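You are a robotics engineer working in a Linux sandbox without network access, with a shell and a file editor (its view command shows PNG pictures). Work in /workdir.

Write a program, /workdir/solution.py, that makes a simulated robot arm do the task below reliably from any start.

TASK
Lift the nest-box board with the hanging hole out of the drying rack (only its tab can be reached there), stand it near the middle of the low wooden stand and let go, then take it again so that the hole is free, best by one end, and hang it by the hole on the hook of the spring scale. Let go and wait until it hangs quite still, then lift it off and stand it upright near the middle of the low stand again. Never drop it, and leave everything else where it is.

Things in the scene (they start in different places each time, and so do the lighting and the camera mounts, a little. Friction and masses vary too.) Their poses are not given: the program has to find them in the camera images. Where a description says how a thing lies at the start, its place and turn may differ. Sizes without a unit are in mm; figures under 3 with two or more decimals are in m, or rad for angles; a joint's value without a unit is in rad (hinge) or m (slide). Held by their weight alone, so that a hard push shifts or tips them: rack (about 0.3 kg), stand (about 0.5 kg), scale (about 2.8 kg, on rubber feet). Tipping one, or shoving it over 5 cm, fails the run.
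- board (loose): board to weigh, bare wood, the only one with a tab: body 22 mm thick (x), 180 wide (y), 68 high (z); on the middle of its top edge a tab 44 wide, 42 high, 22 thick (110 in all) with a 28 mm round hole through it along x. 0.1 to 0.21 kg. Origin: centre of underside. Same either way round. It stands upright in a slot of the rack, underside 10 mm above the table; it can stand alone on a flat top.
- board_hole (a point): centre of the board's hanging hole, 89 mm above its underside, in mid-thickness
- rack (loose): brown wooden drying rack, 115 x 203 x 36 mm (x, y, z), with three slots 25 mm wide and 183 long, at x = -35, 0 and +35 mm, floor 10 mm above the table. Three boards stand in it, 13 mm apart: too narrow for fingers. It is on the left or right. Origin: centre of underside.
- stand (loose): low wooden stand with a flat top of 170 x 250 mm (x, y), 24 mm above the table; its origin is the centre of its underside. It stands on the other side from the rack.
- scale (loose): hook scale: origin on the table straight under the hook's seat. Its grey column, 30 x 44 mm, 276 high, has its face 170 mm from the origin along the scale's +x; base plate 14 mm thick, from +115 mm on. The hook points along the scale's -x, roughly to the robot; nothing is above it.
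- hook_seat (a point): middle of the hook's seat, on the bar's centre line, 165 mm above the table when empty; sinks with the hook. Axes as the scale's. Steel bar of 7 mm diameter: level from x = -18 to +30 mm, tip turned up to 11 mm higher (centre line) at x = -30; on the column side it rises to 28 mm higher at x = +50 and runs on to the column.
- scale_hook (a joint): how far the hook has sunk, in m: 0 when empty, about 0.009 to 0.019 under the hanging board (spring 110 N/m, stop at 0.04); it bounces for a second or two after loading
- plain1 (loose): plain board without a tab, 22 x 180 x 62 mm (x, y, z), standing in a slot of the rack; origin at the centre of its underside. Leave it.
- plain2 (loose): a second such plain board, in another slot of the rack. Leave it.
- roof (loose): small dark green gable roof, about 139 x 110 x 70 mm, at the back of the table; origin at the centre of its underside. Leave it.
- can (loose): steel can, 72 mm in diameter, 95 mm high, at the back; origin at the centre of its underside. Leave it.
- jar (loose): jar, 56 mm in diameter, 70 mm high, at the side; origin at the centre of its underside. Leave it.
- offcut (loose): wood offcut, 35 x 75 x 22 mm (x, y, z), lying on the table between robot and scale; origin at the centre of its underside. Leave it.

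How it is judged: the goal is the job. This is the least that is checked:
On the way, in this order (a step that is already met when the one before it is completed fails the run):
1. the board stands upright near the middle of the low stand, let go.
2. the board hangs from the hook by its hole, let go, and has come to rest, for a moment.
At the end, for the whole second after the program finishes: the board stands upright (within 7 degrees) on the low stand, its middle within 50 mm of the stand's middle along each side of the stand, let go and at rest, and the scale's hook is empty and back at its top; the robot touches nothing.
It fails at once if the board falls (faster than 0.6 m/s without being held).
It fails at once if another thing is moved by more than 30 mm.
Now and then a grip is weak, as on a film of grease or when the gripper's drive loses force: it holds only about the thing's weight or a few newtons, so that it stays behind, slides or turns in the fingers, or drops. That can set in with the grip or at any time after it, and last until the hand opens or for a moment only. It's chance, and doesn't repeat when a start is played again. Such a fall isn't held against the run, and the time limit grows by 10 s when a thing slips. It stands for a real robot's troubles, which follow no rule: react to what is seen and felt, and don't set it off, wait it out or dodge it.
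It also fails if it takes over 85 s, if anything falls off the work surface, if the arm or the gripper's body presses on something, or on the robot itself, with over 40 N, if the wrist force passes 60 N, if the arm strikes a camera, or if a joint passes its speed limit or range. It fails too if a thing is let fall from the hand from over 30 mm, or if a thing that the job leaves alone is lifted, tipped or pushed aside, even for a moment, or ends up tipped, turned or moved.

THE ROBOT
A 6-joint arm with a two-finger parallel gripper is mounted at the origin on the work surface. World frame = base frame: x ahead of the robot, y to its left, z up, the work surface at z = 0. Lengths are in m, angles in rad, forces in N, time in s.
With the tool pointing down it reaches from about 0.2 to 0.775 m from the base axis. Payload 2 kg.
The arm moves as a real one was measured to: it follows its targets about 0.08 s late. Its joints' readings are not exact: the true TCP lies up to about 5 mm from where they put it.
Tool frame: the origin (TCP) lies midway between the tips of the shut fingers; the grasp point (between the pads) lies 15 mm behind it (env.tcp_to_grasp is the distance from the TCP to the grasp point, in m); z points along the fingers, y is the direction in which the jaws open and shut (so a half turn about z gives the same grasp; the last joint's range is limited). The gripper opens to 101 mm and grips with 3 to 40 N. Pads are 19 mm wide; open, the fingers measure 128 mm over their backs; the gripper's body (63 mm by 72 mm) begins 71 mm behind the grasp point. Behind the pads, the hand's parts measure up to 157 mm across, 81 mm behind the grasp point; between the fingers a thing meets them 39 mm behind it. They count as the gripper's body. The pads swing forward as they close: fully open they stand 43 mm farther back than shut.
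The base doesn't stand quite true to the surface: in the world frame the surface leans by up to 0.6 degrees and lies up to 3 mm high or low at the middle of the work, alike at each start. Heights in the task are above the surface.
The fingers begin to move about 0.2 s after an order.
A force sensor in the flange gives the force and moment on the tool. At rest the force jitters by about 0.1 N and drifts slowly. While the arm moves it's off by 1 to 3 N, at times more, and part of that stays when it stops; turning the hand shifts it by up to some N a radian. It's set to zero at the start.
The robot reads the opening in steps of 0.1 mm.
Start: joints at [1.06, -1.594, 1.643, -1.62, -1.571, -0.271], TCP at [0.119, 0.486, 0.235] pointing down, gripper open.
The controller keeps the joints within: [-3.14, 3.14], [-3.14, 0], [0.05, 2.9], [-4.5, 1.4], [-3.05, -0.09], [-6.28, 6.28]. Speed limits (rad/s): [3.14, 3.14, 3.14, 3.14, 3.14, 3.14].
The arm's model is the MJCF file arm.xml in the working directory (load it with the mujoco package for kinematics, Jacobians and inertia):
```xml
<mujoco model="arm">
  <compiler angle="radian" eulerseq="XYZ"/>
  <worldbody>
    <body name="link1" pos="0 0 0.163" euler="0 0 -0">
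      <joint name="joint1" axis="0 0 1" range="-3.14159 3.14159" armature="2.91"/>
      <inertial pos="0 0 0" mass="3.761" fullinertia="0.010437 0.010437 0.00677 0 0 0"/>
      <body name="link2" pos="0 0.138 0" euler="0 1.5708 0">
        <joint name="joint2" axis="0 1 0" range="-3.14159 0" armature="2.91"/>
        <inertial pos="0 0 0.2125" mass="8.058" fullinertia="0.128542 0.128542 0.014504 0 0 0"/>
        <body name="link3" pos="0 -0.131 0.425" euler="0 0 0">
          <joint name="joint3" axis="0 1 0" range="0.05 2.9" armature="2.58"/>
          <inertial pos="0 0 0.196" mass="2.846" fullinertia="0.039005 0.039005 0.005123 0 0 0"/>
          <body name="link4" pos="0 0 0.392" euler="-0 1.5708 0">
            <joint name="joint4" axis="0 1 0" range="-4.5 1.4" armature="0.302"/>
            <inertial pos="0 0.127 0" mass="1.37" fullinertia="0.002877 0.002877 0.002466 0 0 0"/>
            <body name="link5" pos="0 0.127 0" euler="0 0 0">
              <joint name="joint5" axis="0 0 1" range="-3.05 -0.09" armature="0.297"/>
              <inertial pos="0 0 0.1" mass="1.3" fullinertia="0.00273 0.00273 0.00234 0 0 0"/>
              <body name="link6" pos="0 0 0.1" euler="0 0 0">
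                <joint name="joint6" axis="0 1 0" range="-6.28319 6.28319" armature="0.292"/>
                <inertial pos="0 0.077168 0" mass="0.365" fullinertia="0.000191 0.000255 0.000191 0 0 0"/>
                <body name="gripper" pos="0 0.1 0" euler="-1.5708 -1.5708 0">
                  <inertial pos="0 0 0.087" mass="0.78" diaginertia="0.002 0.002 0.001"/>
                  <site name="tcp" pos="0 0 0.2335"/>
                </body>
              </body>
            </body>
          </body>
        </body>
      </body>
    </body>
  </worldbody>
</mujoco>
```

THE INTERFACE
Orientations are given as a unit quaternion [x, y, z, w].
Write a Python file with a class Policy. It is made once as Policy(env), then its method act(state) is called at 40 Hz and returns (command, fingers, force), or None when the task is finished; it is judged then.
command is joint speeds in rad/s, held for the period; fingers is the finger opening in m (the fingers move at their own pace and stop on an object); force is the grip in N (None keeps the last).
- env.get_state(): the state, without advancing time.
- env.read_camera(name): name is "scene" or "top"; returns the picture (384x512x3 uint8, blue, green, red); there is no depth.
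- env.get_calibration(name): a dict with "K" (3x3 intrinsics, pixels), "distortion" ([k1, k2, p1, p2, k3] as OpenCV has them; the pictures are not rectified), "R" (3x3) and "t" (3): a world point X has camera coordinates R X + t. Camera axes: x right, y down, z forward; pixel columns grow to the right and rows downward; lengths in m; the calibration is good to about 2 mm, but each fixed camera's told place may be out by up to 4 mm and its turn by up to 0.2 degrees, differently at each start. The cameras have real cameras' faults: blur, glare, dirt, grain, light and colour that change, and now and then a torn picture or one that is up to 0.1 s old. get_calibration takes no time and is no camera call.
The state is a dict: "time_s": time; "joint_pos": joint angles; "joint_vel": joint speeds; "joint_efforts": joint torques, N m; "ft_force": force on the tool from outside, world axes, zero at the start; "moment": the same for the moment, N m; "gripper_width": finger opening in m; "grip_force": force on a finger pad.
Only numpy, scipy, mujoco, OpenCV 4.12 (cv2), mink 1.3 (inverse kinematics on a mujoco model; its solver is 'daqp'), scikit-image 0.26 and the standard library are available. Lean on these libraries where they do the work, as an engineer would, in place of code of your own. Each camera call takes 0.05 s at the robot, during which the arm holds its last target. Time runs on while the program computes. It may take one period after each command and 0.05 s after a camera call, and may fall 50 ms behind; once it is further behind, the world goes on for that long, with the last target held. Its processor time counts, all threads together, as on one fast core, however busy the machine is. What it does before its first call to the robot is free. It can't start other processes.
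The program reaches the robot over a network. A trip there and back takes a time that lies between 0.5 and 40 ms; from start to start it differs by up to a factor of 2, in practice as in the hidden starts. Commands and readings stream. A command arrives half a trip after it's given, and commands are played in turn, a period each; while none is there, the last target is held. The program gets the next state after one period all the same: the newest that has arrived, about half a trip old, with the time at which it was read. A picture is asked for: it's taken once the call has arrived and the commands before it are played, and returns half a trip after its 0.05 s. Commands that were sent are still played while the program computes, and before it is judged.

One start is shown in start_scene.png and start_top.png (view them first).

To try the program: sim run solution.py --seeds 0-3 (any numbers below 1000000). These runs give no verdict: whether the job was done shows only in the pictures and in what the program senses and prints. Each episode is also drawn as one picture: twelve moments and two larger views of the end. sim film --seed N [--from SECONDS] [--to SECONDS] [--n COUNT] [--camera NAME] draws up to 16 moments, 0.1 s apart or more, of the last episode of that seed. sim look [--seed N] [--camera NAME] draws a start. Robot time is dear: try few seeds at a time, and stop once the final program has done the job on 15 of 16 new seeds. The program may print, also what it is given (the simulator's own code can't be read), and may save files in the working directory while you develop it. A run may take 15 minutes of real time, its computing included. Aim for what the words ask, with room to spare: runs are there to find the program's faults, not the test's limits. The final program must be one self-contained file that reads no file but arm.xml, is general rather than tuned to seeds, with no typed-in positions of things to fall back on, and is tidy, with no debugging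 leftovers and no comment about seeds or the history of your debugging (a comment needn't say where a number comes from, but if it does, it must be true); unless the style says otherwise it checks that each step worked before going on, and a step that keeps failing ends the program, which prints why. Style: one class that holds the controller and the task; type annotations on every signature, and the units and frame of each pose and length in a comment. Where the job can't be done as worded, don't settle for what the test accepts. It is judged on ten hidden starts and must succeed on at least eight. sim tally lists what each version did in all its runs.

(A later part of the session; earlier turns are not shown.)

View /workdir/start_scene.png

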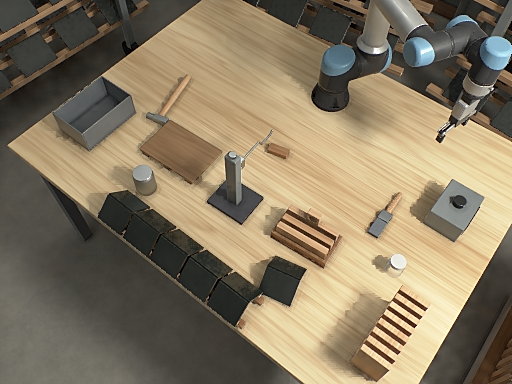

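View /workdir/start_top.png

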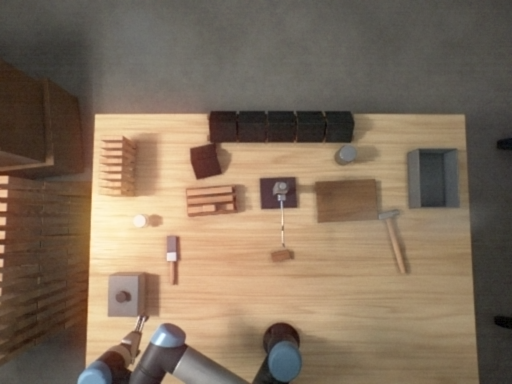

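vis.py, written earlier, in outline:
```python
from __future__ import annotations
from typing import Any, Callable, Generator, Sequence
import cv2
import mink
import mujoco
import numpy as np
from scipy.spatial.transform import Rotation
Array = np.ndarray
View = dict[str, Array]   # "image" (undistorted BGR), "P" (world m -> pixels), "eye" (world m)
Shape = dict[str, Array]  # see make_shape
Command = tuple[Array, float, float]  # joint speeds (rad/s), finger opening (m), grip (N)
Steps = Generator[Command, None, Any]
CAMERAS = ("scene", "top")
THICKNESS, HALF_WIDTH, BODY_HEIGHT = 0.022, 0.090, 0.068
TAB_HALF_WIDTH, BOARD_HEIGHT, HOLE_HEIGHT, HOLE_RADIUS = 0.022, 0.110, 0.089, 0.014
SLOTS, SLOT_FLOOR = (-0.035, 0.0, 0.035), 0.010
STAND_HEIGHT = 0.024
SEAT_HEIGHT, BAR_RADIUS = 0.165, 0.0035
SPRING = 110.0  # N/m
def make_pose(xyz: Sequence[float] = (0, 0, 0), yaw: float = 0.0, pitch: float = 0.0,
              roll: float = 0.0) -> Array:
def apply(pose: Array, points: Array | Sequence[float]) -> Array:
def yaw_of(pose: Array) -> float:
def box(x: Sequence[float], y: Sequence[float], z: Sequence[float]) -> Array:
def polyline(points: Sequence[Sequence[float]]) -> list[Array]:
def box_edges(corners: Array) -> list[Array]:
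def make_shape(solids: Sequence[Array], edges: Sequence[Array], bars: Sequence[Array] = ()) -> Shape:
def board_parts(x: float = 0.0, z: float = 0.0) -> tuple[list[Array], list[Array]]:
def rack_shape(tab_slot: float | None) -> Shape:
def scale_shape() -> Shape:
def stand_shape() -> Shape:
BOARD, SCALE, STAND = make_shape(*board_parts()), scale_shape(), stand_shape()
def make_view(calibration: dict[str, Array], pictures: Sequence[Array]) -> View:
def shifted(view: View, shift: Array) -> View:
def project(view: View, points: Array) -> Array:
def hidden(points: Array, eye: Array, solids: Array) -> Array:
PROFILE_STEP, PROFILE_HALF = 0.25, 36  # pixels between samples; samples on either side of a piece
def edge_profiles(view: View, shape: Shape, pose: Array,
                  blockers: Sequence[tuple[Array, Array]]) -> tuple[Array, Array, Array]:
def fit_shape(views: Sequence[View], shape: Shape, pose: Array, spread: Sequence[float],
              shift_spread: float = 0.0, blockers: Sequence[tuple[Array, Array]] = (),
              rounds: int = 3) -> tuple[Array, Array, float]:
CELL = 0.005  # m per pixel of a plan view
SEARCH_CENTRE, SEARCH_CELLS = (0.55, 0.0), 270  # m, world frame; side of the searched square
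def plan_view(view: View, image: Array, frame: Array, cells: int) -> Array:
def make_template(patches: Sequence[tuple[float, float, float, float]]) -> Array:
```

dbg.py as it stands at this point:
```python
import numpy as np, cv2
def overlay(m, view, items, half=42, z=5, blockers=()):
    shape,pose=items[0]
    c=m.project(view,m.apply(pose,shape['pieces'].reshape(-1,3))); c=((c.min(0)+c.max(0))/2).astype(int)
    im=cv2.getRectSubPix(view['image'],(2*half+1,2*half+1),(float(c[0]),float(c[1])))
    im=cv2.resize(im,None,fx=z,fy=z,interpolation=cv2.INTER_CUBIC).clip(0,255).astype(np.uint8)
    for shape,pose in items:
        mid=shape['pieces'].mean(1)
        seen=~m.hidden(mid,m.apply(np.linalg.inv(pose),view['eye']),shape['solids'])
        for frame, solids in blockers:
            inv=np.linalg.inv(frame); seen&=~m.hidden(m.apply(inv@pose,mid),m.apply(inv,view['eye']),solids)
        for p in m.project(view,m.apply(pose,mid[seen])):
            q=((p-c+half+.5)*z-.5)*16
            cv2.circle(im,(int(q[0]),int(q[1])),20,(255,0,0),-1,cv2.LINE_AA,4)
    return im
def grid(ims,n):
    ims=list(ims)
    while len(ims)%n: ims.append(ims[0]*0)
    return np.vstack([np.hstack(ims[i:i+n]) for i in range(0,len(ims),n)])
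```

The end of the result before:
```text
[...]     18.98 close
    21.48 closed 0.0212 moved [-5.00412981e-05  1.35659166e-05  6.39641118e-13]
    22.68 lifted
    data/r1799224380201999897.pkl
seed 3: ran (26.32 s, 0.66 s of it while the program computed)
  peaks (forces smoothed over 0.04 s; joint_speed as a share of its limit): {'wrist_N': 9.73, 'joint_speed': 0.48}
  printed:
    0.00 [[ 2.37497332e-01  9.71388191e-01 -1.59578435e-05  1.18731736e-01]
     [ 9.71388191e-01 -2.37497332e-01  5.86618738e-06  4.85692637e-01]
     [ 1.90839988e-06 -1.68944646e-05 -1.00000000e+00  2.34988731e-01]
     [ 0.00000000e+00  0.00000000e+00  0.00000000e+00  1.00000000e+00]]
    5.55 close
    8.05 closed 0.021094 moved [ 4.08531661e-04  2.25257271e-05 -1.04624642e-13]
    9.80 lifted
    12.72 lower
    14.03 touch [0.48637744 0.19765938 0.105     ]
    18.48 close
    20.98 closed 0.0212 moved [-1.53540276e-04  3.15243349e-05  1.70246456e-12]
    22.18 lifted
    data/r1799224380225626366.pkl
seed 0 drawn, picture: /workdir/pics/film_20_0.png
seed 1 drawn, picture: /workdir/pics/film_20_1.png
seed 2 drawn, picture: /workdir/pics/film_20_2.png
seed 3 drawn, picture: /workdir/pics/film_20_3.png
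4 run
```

```bash
cd /workdir; cat > plot.py <<'E'
import pickle,sys,numpy as np,cv2,mujoco
m=mujoco.MjModel.from_xml_path('arm.xml'); D=mujoco.MjData(m)
def fk(q):
    D.qpos[:]=q; mujoco.mj_kinematics(m,D); return D.site_xpos[0].copy()
def plot(f,t0=0,t1=99,W=1900,H=150):
    L=pickle.load(open(f,'rb')); S=L['st']; t=np.array([s['time_s'] for s in S]); k=(t>=t0)&(t<=t1)
    P=np.array([fk(s['joint_pos']) for s in S]); C=np.array([fk(c[1]) for c in L['cmd']])
    ch={'F':np.array([s['ft_force'] for s in S]),'M':np.array([s['moment'] for s in S]),'w,grip':np.array([[s['gripper_width']*1e3,s['grip_force']] for s in S]),'xyz':P,'err mm':np.clip((P-C)*1e3,-2,2)}
    out=[]
    for n,v in ch.items():
        h=H*2 if n in 'FM' else H
        im=np.full((h,W,3),255,np.uint8); v=v[k]; tt=t[k]; lo,hi=v.min(),v.max()
        if n=='F': lo,hi=max(lo,-6),min(hi,6)
        X=lambda x:((x-tt[0])/(tt[-1]-tt[0])*(W-1)); Y=lambda y:(hi-y)/(hi-lo+1e-9)*(h-10)+5
        for s in np.arange(np.ceil(tt[0]),tt[-1]):
            cv2.line(im,(int(X(s)),0),(int(X(s)),h),(225,)*3); cv2.putText(im,'%d'%s,(int(X(s)),h-2),0,.35,(0,0,0))
        st={'F':1,'M':.1,'w,grip':20,'xyz':.1,'err mm':1}[n]
        for y in np.arange(np.ceil(lo/st),hi/st): cv2.line(im,(0,int(Y(y*st))),(W,int(Y(y*st))),(120 if y==0 else 225,)*3)
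        for c,col in zip(v.T,((0,0,255),(0,160,0),(255,0,0))): cv2.polylines(im,[np.c_[X(tt),Y(c)].astype(np.int32)],False,col,1,cv2.LINE_AA)
        cv2.putText(im,f'{n} {lo:.2f}..{hi:.2f} grid {st}',(5,14),0,.5,(0,0,0)); out.append(im)
    return np.vstack(out)
if __name__=='__main__':
    a=sys.argv[1:]; fs=[x for x in a if x.endswith('pkl')]; r=[float(x) for x in a if not x.endswith('pkl')]
    cv2.imwrite('/tmp/plot.png',np.vstack([plot(f,*r,H=150 if len(fs)==1 else 125) for f in fs]))
E
python plot.py data/r1799224379414838604.pkl data/r1799224386036220929.pkl
```

View /tmp/plot.png

View /workdir/pics/film_20_0.png

View /workdir/pics/film_20_1.png

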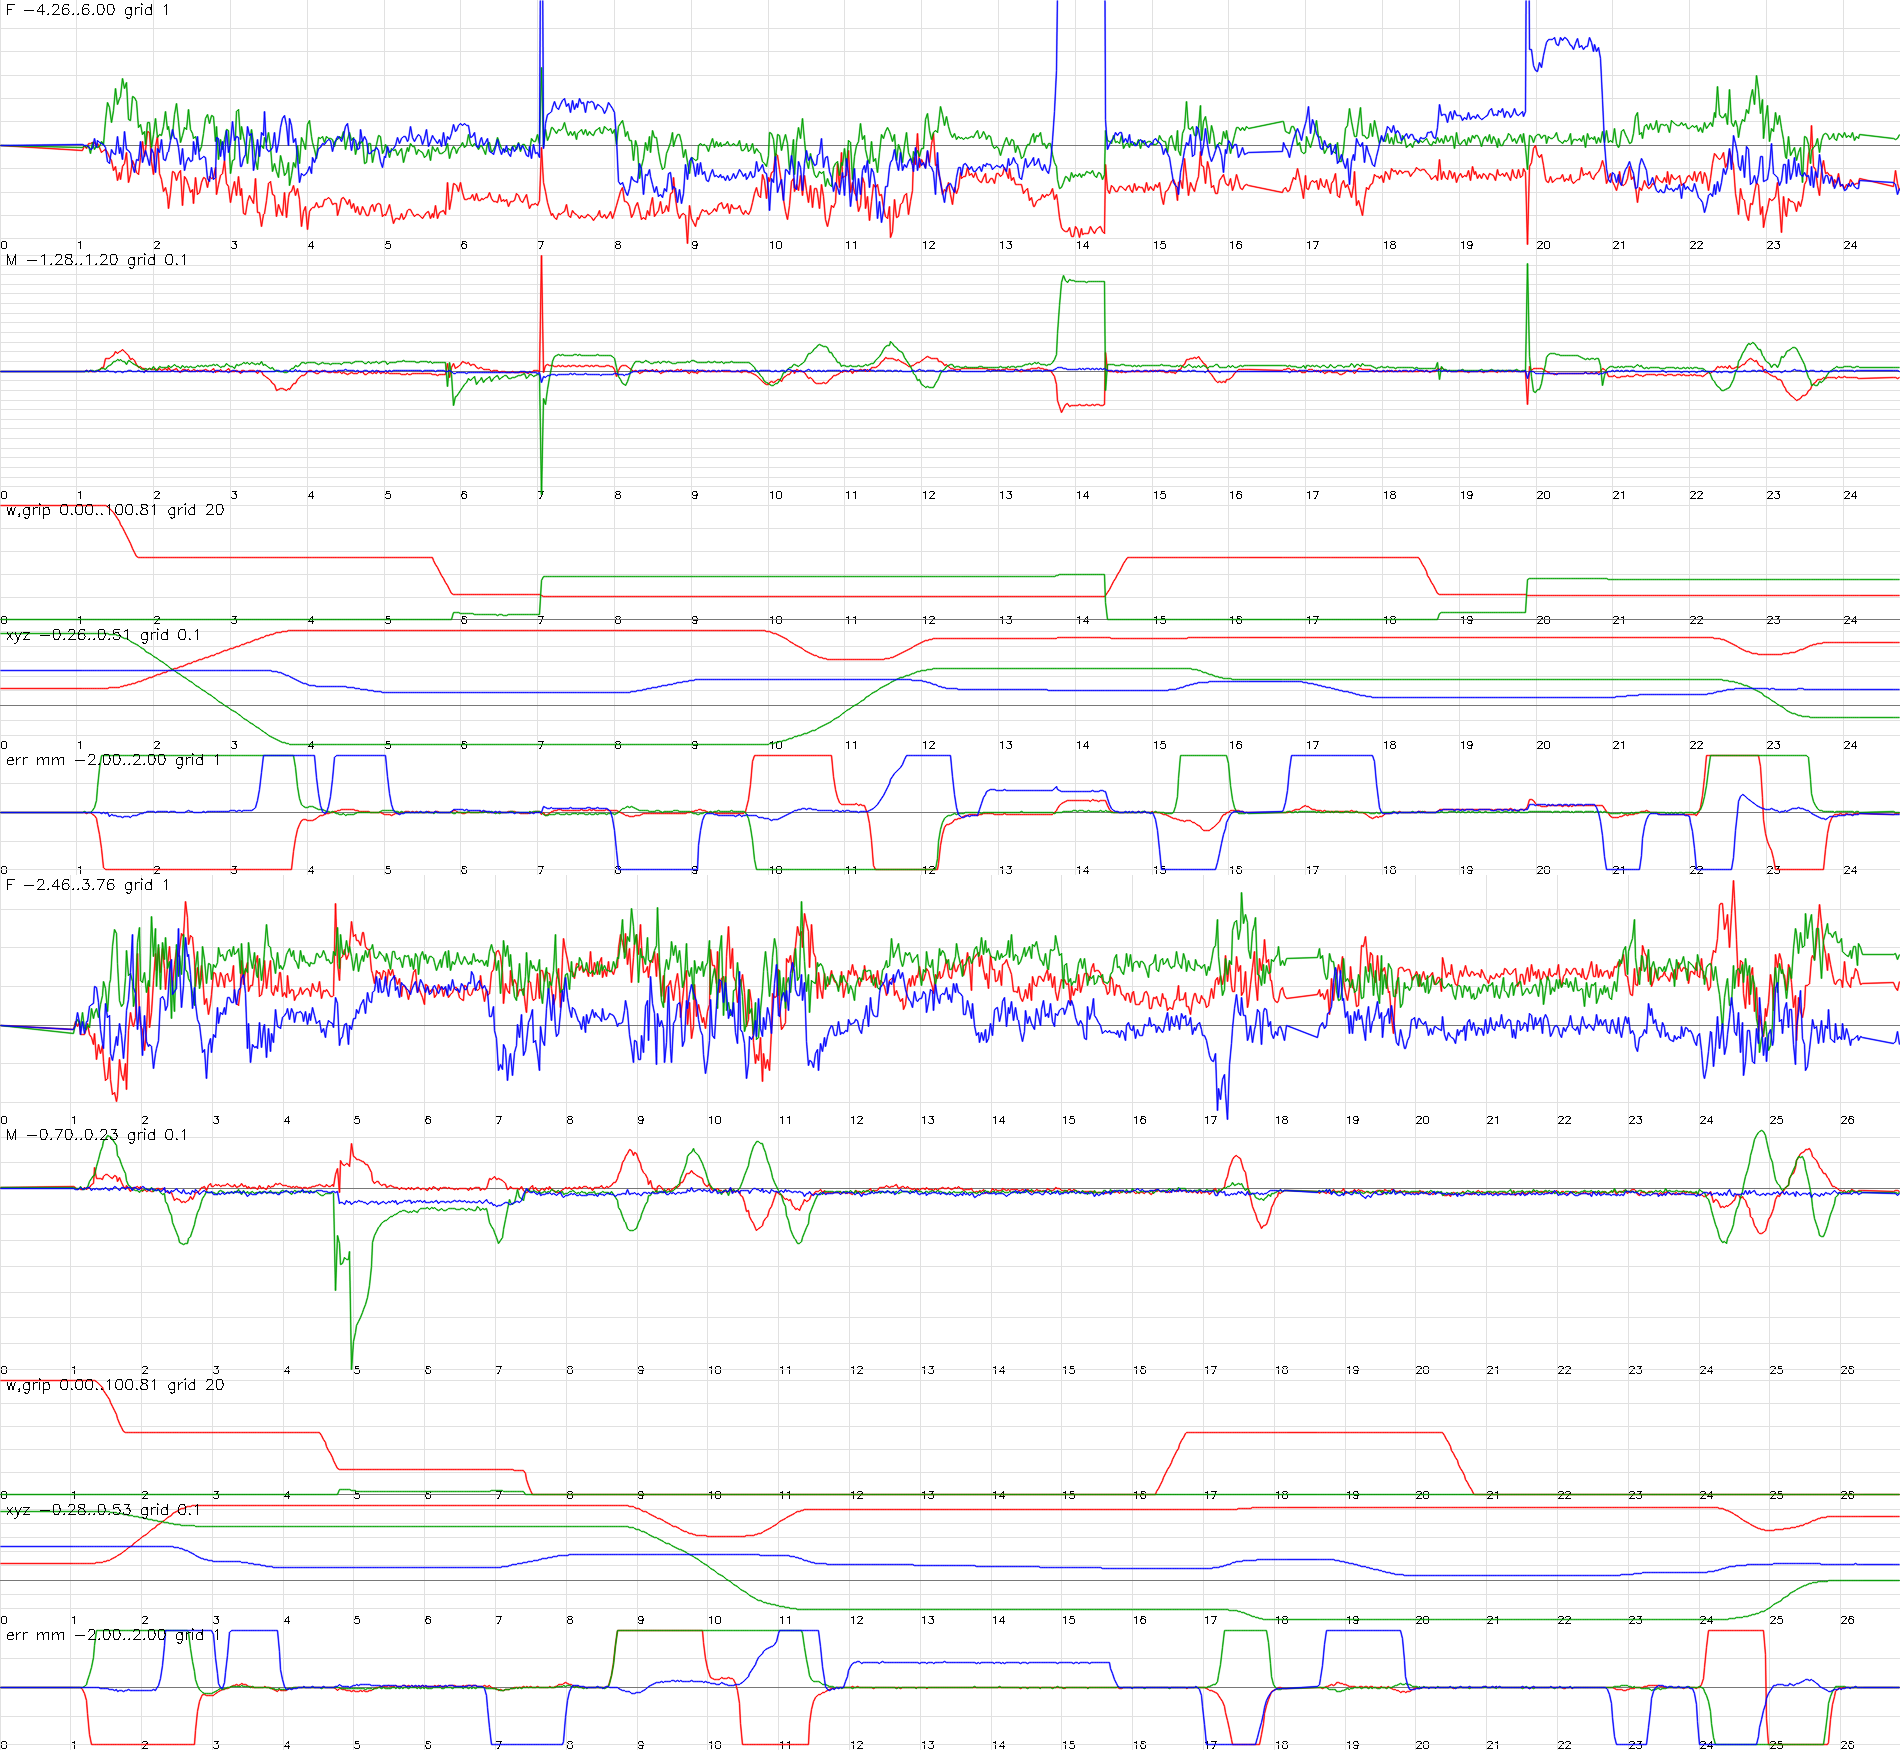

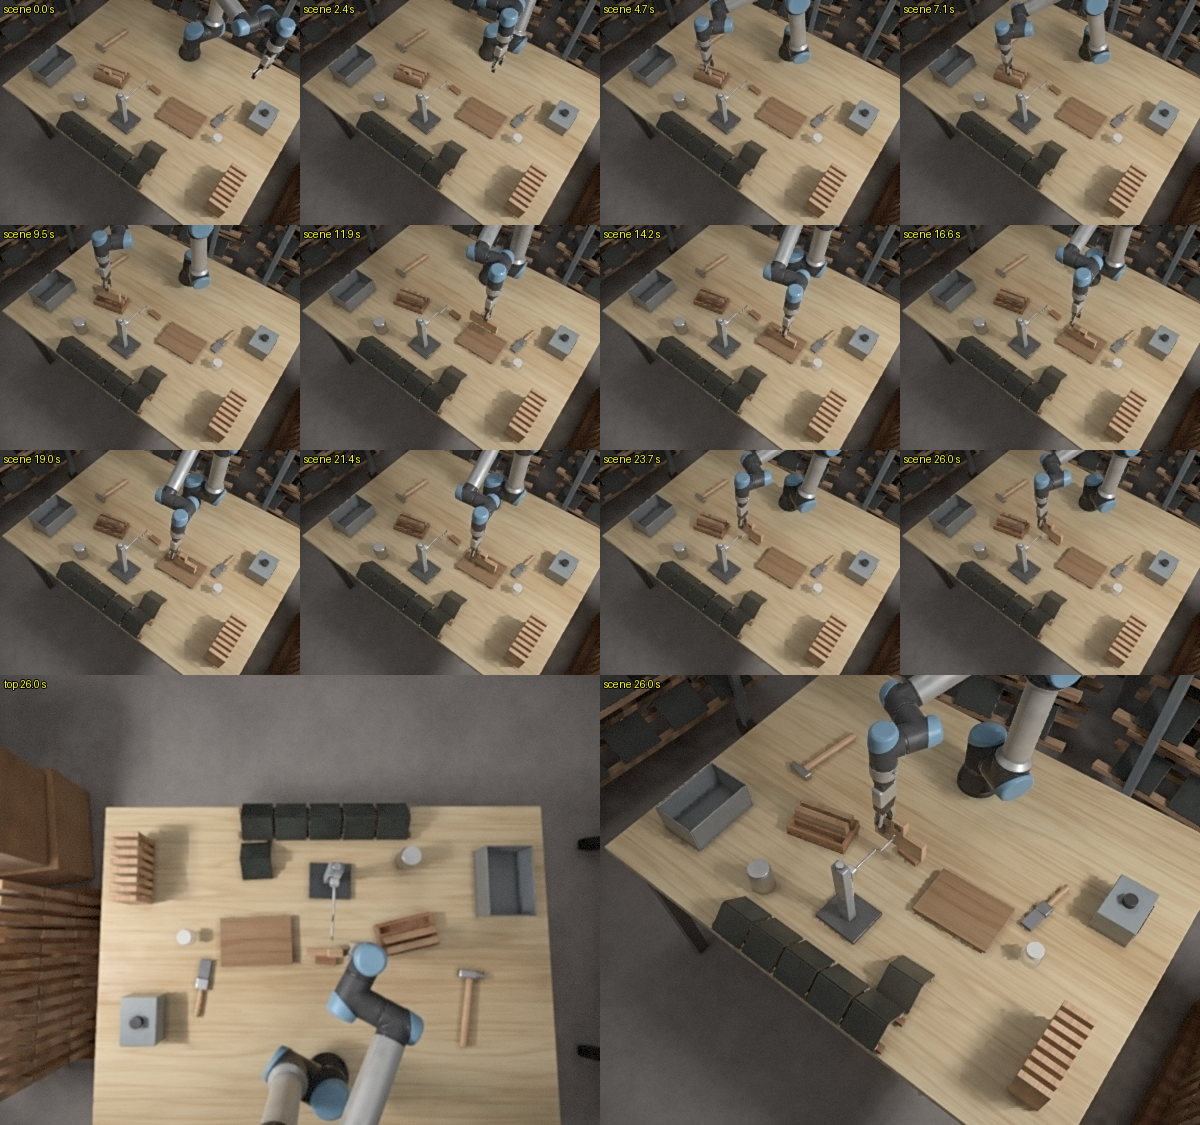

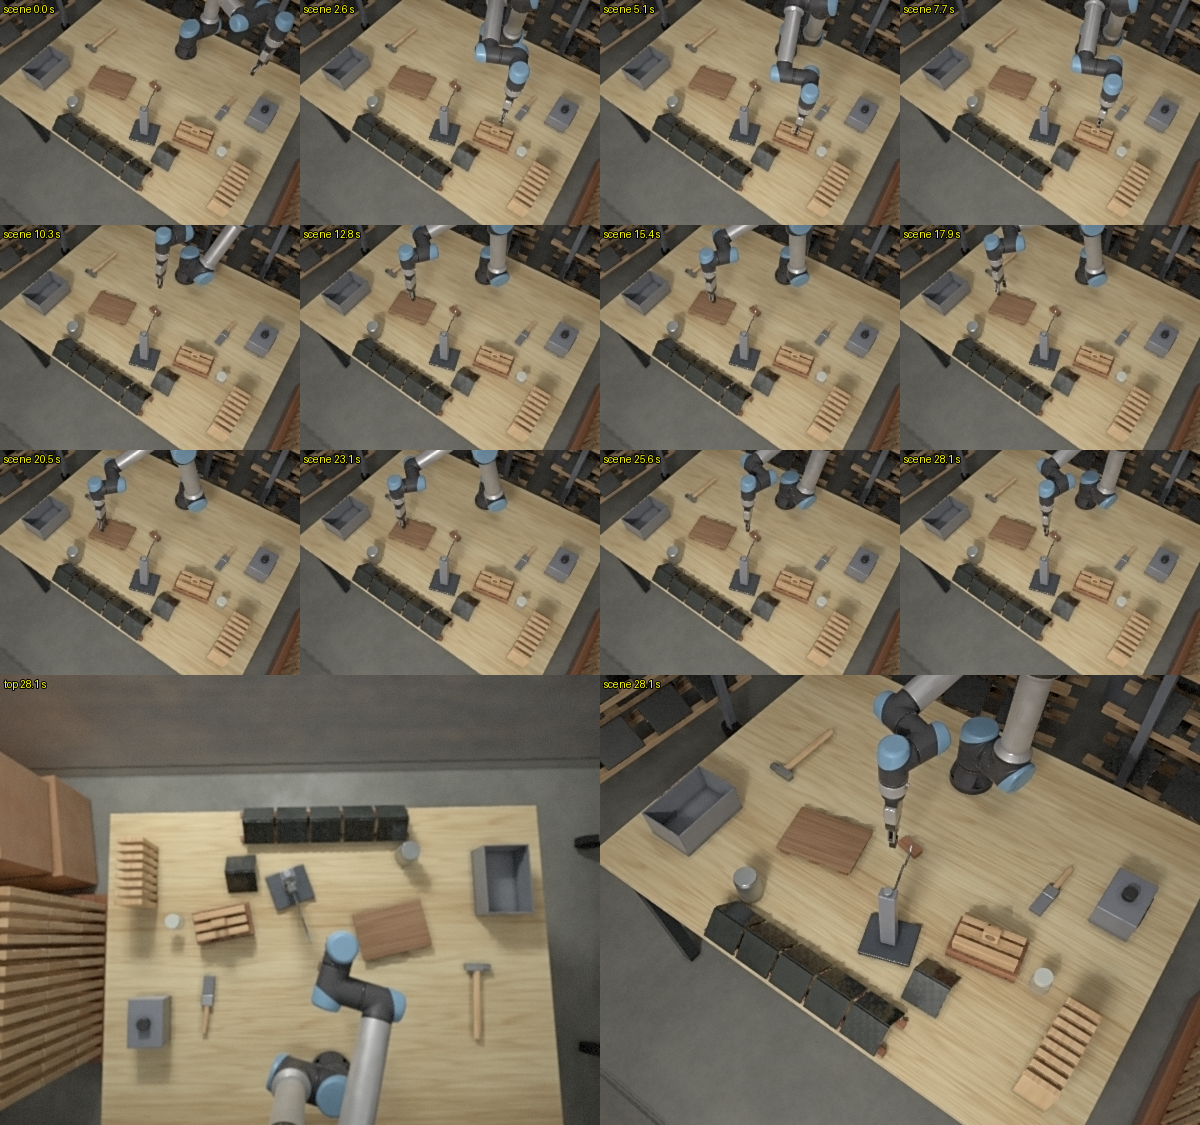

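```bash
cd /workdir; cat > t3.py <<'E'
import vis as m
from vis import *
from dbg import *
import pickle,glob,time
np.set_printoptions(precision=1,suppress=True,linewidth=200)
HAND=np.array([box((-.012,.012),(-.03,.03),(-.05,0)),box((-.02,.02),(-.05,.05),(-.09,-.05)),box((-.035,.035),(-.04,.04),(-.24,-.086)),box((-.043,.043),(-.043,.043),(-.39,-.24))])
ims=[]
for f in sorted(glob.glob('data/r*.pkl'))[:3]:
    L=pickle.load(open(f,'rb'))
    for lk in L['looks'][1:]:
        tag,p0=lk['tag']; sh=L['o']['scale'][1]
        views=[shifted({**v,'image':v['image'].astype(np.float32)},s) for v,s in zip(lk['views'],sh)]
        bl=[(lk['hand'],HAND),(L['o']['scale'][0],SCALE['solids'])]
        p,s,q=fit_shape(views,BOARD,p0,(.005,.005,.004,.02,.005,.015),0.2,bl)
        d=np.linalg.inv(p0)@p; print(tag,d[:3,3]*1e3,Rotation.from_matrix(d[:3,:3]).as_euler('xyz',degrees=True),s.ravel(),round(q,2))
        ims+=[overlay(m,shifted(v,x),[(BOARD,p)]+[(SCALE,L['o']['scale'][0])],half=39,z=6,blockers=bl) for v,x in zip(views,s)]
cv2.imwrite('/tmp/a.png',grid(ims,4))
E
python t3.py; cat > t4.py <<'E'
import pickle,glob,numpy as np
from plot import fk
from scipy.signal import savgol_filter
np.set_printoptions(precision=3,suppress=True,linewidth=200)
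for f in sorted(glob.glob('data/r*.pkl')):
    L=pickle.load(open(f,'rb')); S=L['st']; t=np.array([s['time_s'] for s in S]); M=np.array([s['moment'] for s in S]);F=np.array([s['ft_force'] for s in S])
    C=np.array([fk(c[1]) for c in L['cmd']]); A=np.zeros_like(C); A[2:]=np.diff(C,2,axis=0)/.025**2
    n=dict((b[:5],a) for a,b in L['notes']); tl=[a for a,b in L['notes'] if b=='lifted']
    for a,b in ((tl[0]-.3,tl[0]+2.8),(tl[1]-.3,tl[1]+2.3)):
        k=np.where((t>a)&(t<b))[0]; res=[]
        for lag in range(1,8):
            X=np.c_[np.r_[A[k-lag,1],-A[k-lag,0]],np.r_[k*0+1,k*0],np.r_[k*0,k*0+1]]; y=np.r_[M[k,0],M[k,1]]
            c=np.linalg.lstsq(X,y)[0]; res.append((np.std(X@c-y),lag,c,np.abs(X@c-y).max()))
        print(min(res,key=lambda r:r[0]),np.abs(A[k]).max())
    print('static',[(b[:6],M[(t>a-.25)&(t<=a)].mean(0),F[(t>a-.25)&(t<=a),2].mean().round(2)) for a,b in L['notes'][1:] if b in('close','lifted')])
E
python t4.py
```

View /tmp/a.png

```text
stand [-1.  -7.8  2.9] [ 0.5 -0.1  0.1] [-0.  -0.1 -0.  -0. ] 1.08
front [-2.2 -7.6  4. ] [ 0.1 -0.1 -0.6] [ 0.2 -0.1  0.1 -0.1] 0.81
stand [-2.   4.9  2.6] [ 0.5  0.  -0.4] [ 0.2 -0.   0.1 -0.2] 0.69
front [-0.3  2.8  3.9] [-0.6  0.1  0. ] [ 0.1 -0.1 -0.  -0.1] 0.93
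stand [ 1.3 -1.9 -0.5] [ 0.4 -0.  -0.2] [ 0. -0.  0.  0.] 1.21
front [-0.6  0.4  0.6] [ 0.2  0.3 -0.3] [-0.1  0.  -0.2  0.1] 1.03
(np.float64(0.01777330651797533), 3, array([-0.223,  0.005,  0.063]), np.float64(0.05128836012368599)) 1.0191396150174723
(np.float64(0.01668141215650674), 3, array([-0.216, -0.054,  0.041]), np.float64(0.05538528256292191)) 1.1353097610312888
static [('close', array([-0.029,  0.099,  0.006]), np.float64(0.32)), ('lifted', array([-0.004,  0.089,  0.002]), np.float64(-1.3)), ('close', array([-0.001,  0.038,  0.   ]), np.float64(0.54)), ('lifted', array([-0.04 ,  0.032, -0.005]), np.float64(-1.87))]
(np.float64(0.010384873545142293), 4, array([-0.229, -0.   , -0.006]), np.float64(0.029398071999854974)) 1.1169954702594074
(np.float64(0.0110143749507243), 4, array([-0.215, -0.087,  0.006]), np.float64(0.03355295305683374)) 1.273064826507042
static [('close', array([-0.006, -0.02 , -0.008]), np.float64(0.82)), ('lifted', array([ 0.013, -0.003, -0.005]), np.float64(-1.67)), ('close', array([-0.019, -0.011, -0.004]), np.float64(0.39)), ('lifted', array([-0.09 ,  0.016,  0.001]), np.float64(-1.22))]
(np.float64(0.011082631673830034), 3, array([-0.263, -0.007,  0.003]), np.float64(0.03381013249915092)) 1.1452338475117505
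(np.float64(0.014560399591108228), 3, array([-0.243, -0.129,  0.021]), np.float64(0.04832387117839333)) 1.1338107113960658
static [('close', array([-0.023,  0.   ,  0.003]), np.float64(-0.83)), ('lifted', array([-0.012,  0.008,  0.005]), np.float64(-2.87)), ('close', array([-0.025, -0.016, -0.008]), np.float64(0.01)), ('lifted', array([-0.127,  0.015, -0.002]), np.float64(-2.54))]
(np.float64(0.008689830511659185), 3, array([-0.185, -0.003, -0.011]), np.float64(0.030626240167796037)) 1.109035889218468
(np.float64(0.008576303375871633), 3, array([-0.182, -0.013, -0.01 ]), np.float64(0.021664706619305037)) 1.3337717560816917
static [('close', array([ 0.005, -0.012, -0.013]), np.float64(0.27)), ('lifted', array([ 0.004, -0.014, -0.024]), np.float64(0.23)), ('close', array([-0.014, -0.012, -0.019]), np.float64(0.08)), ('lifted', array([-0.016, -0.01 , -0.021]), np.float64(-0.24))]
```

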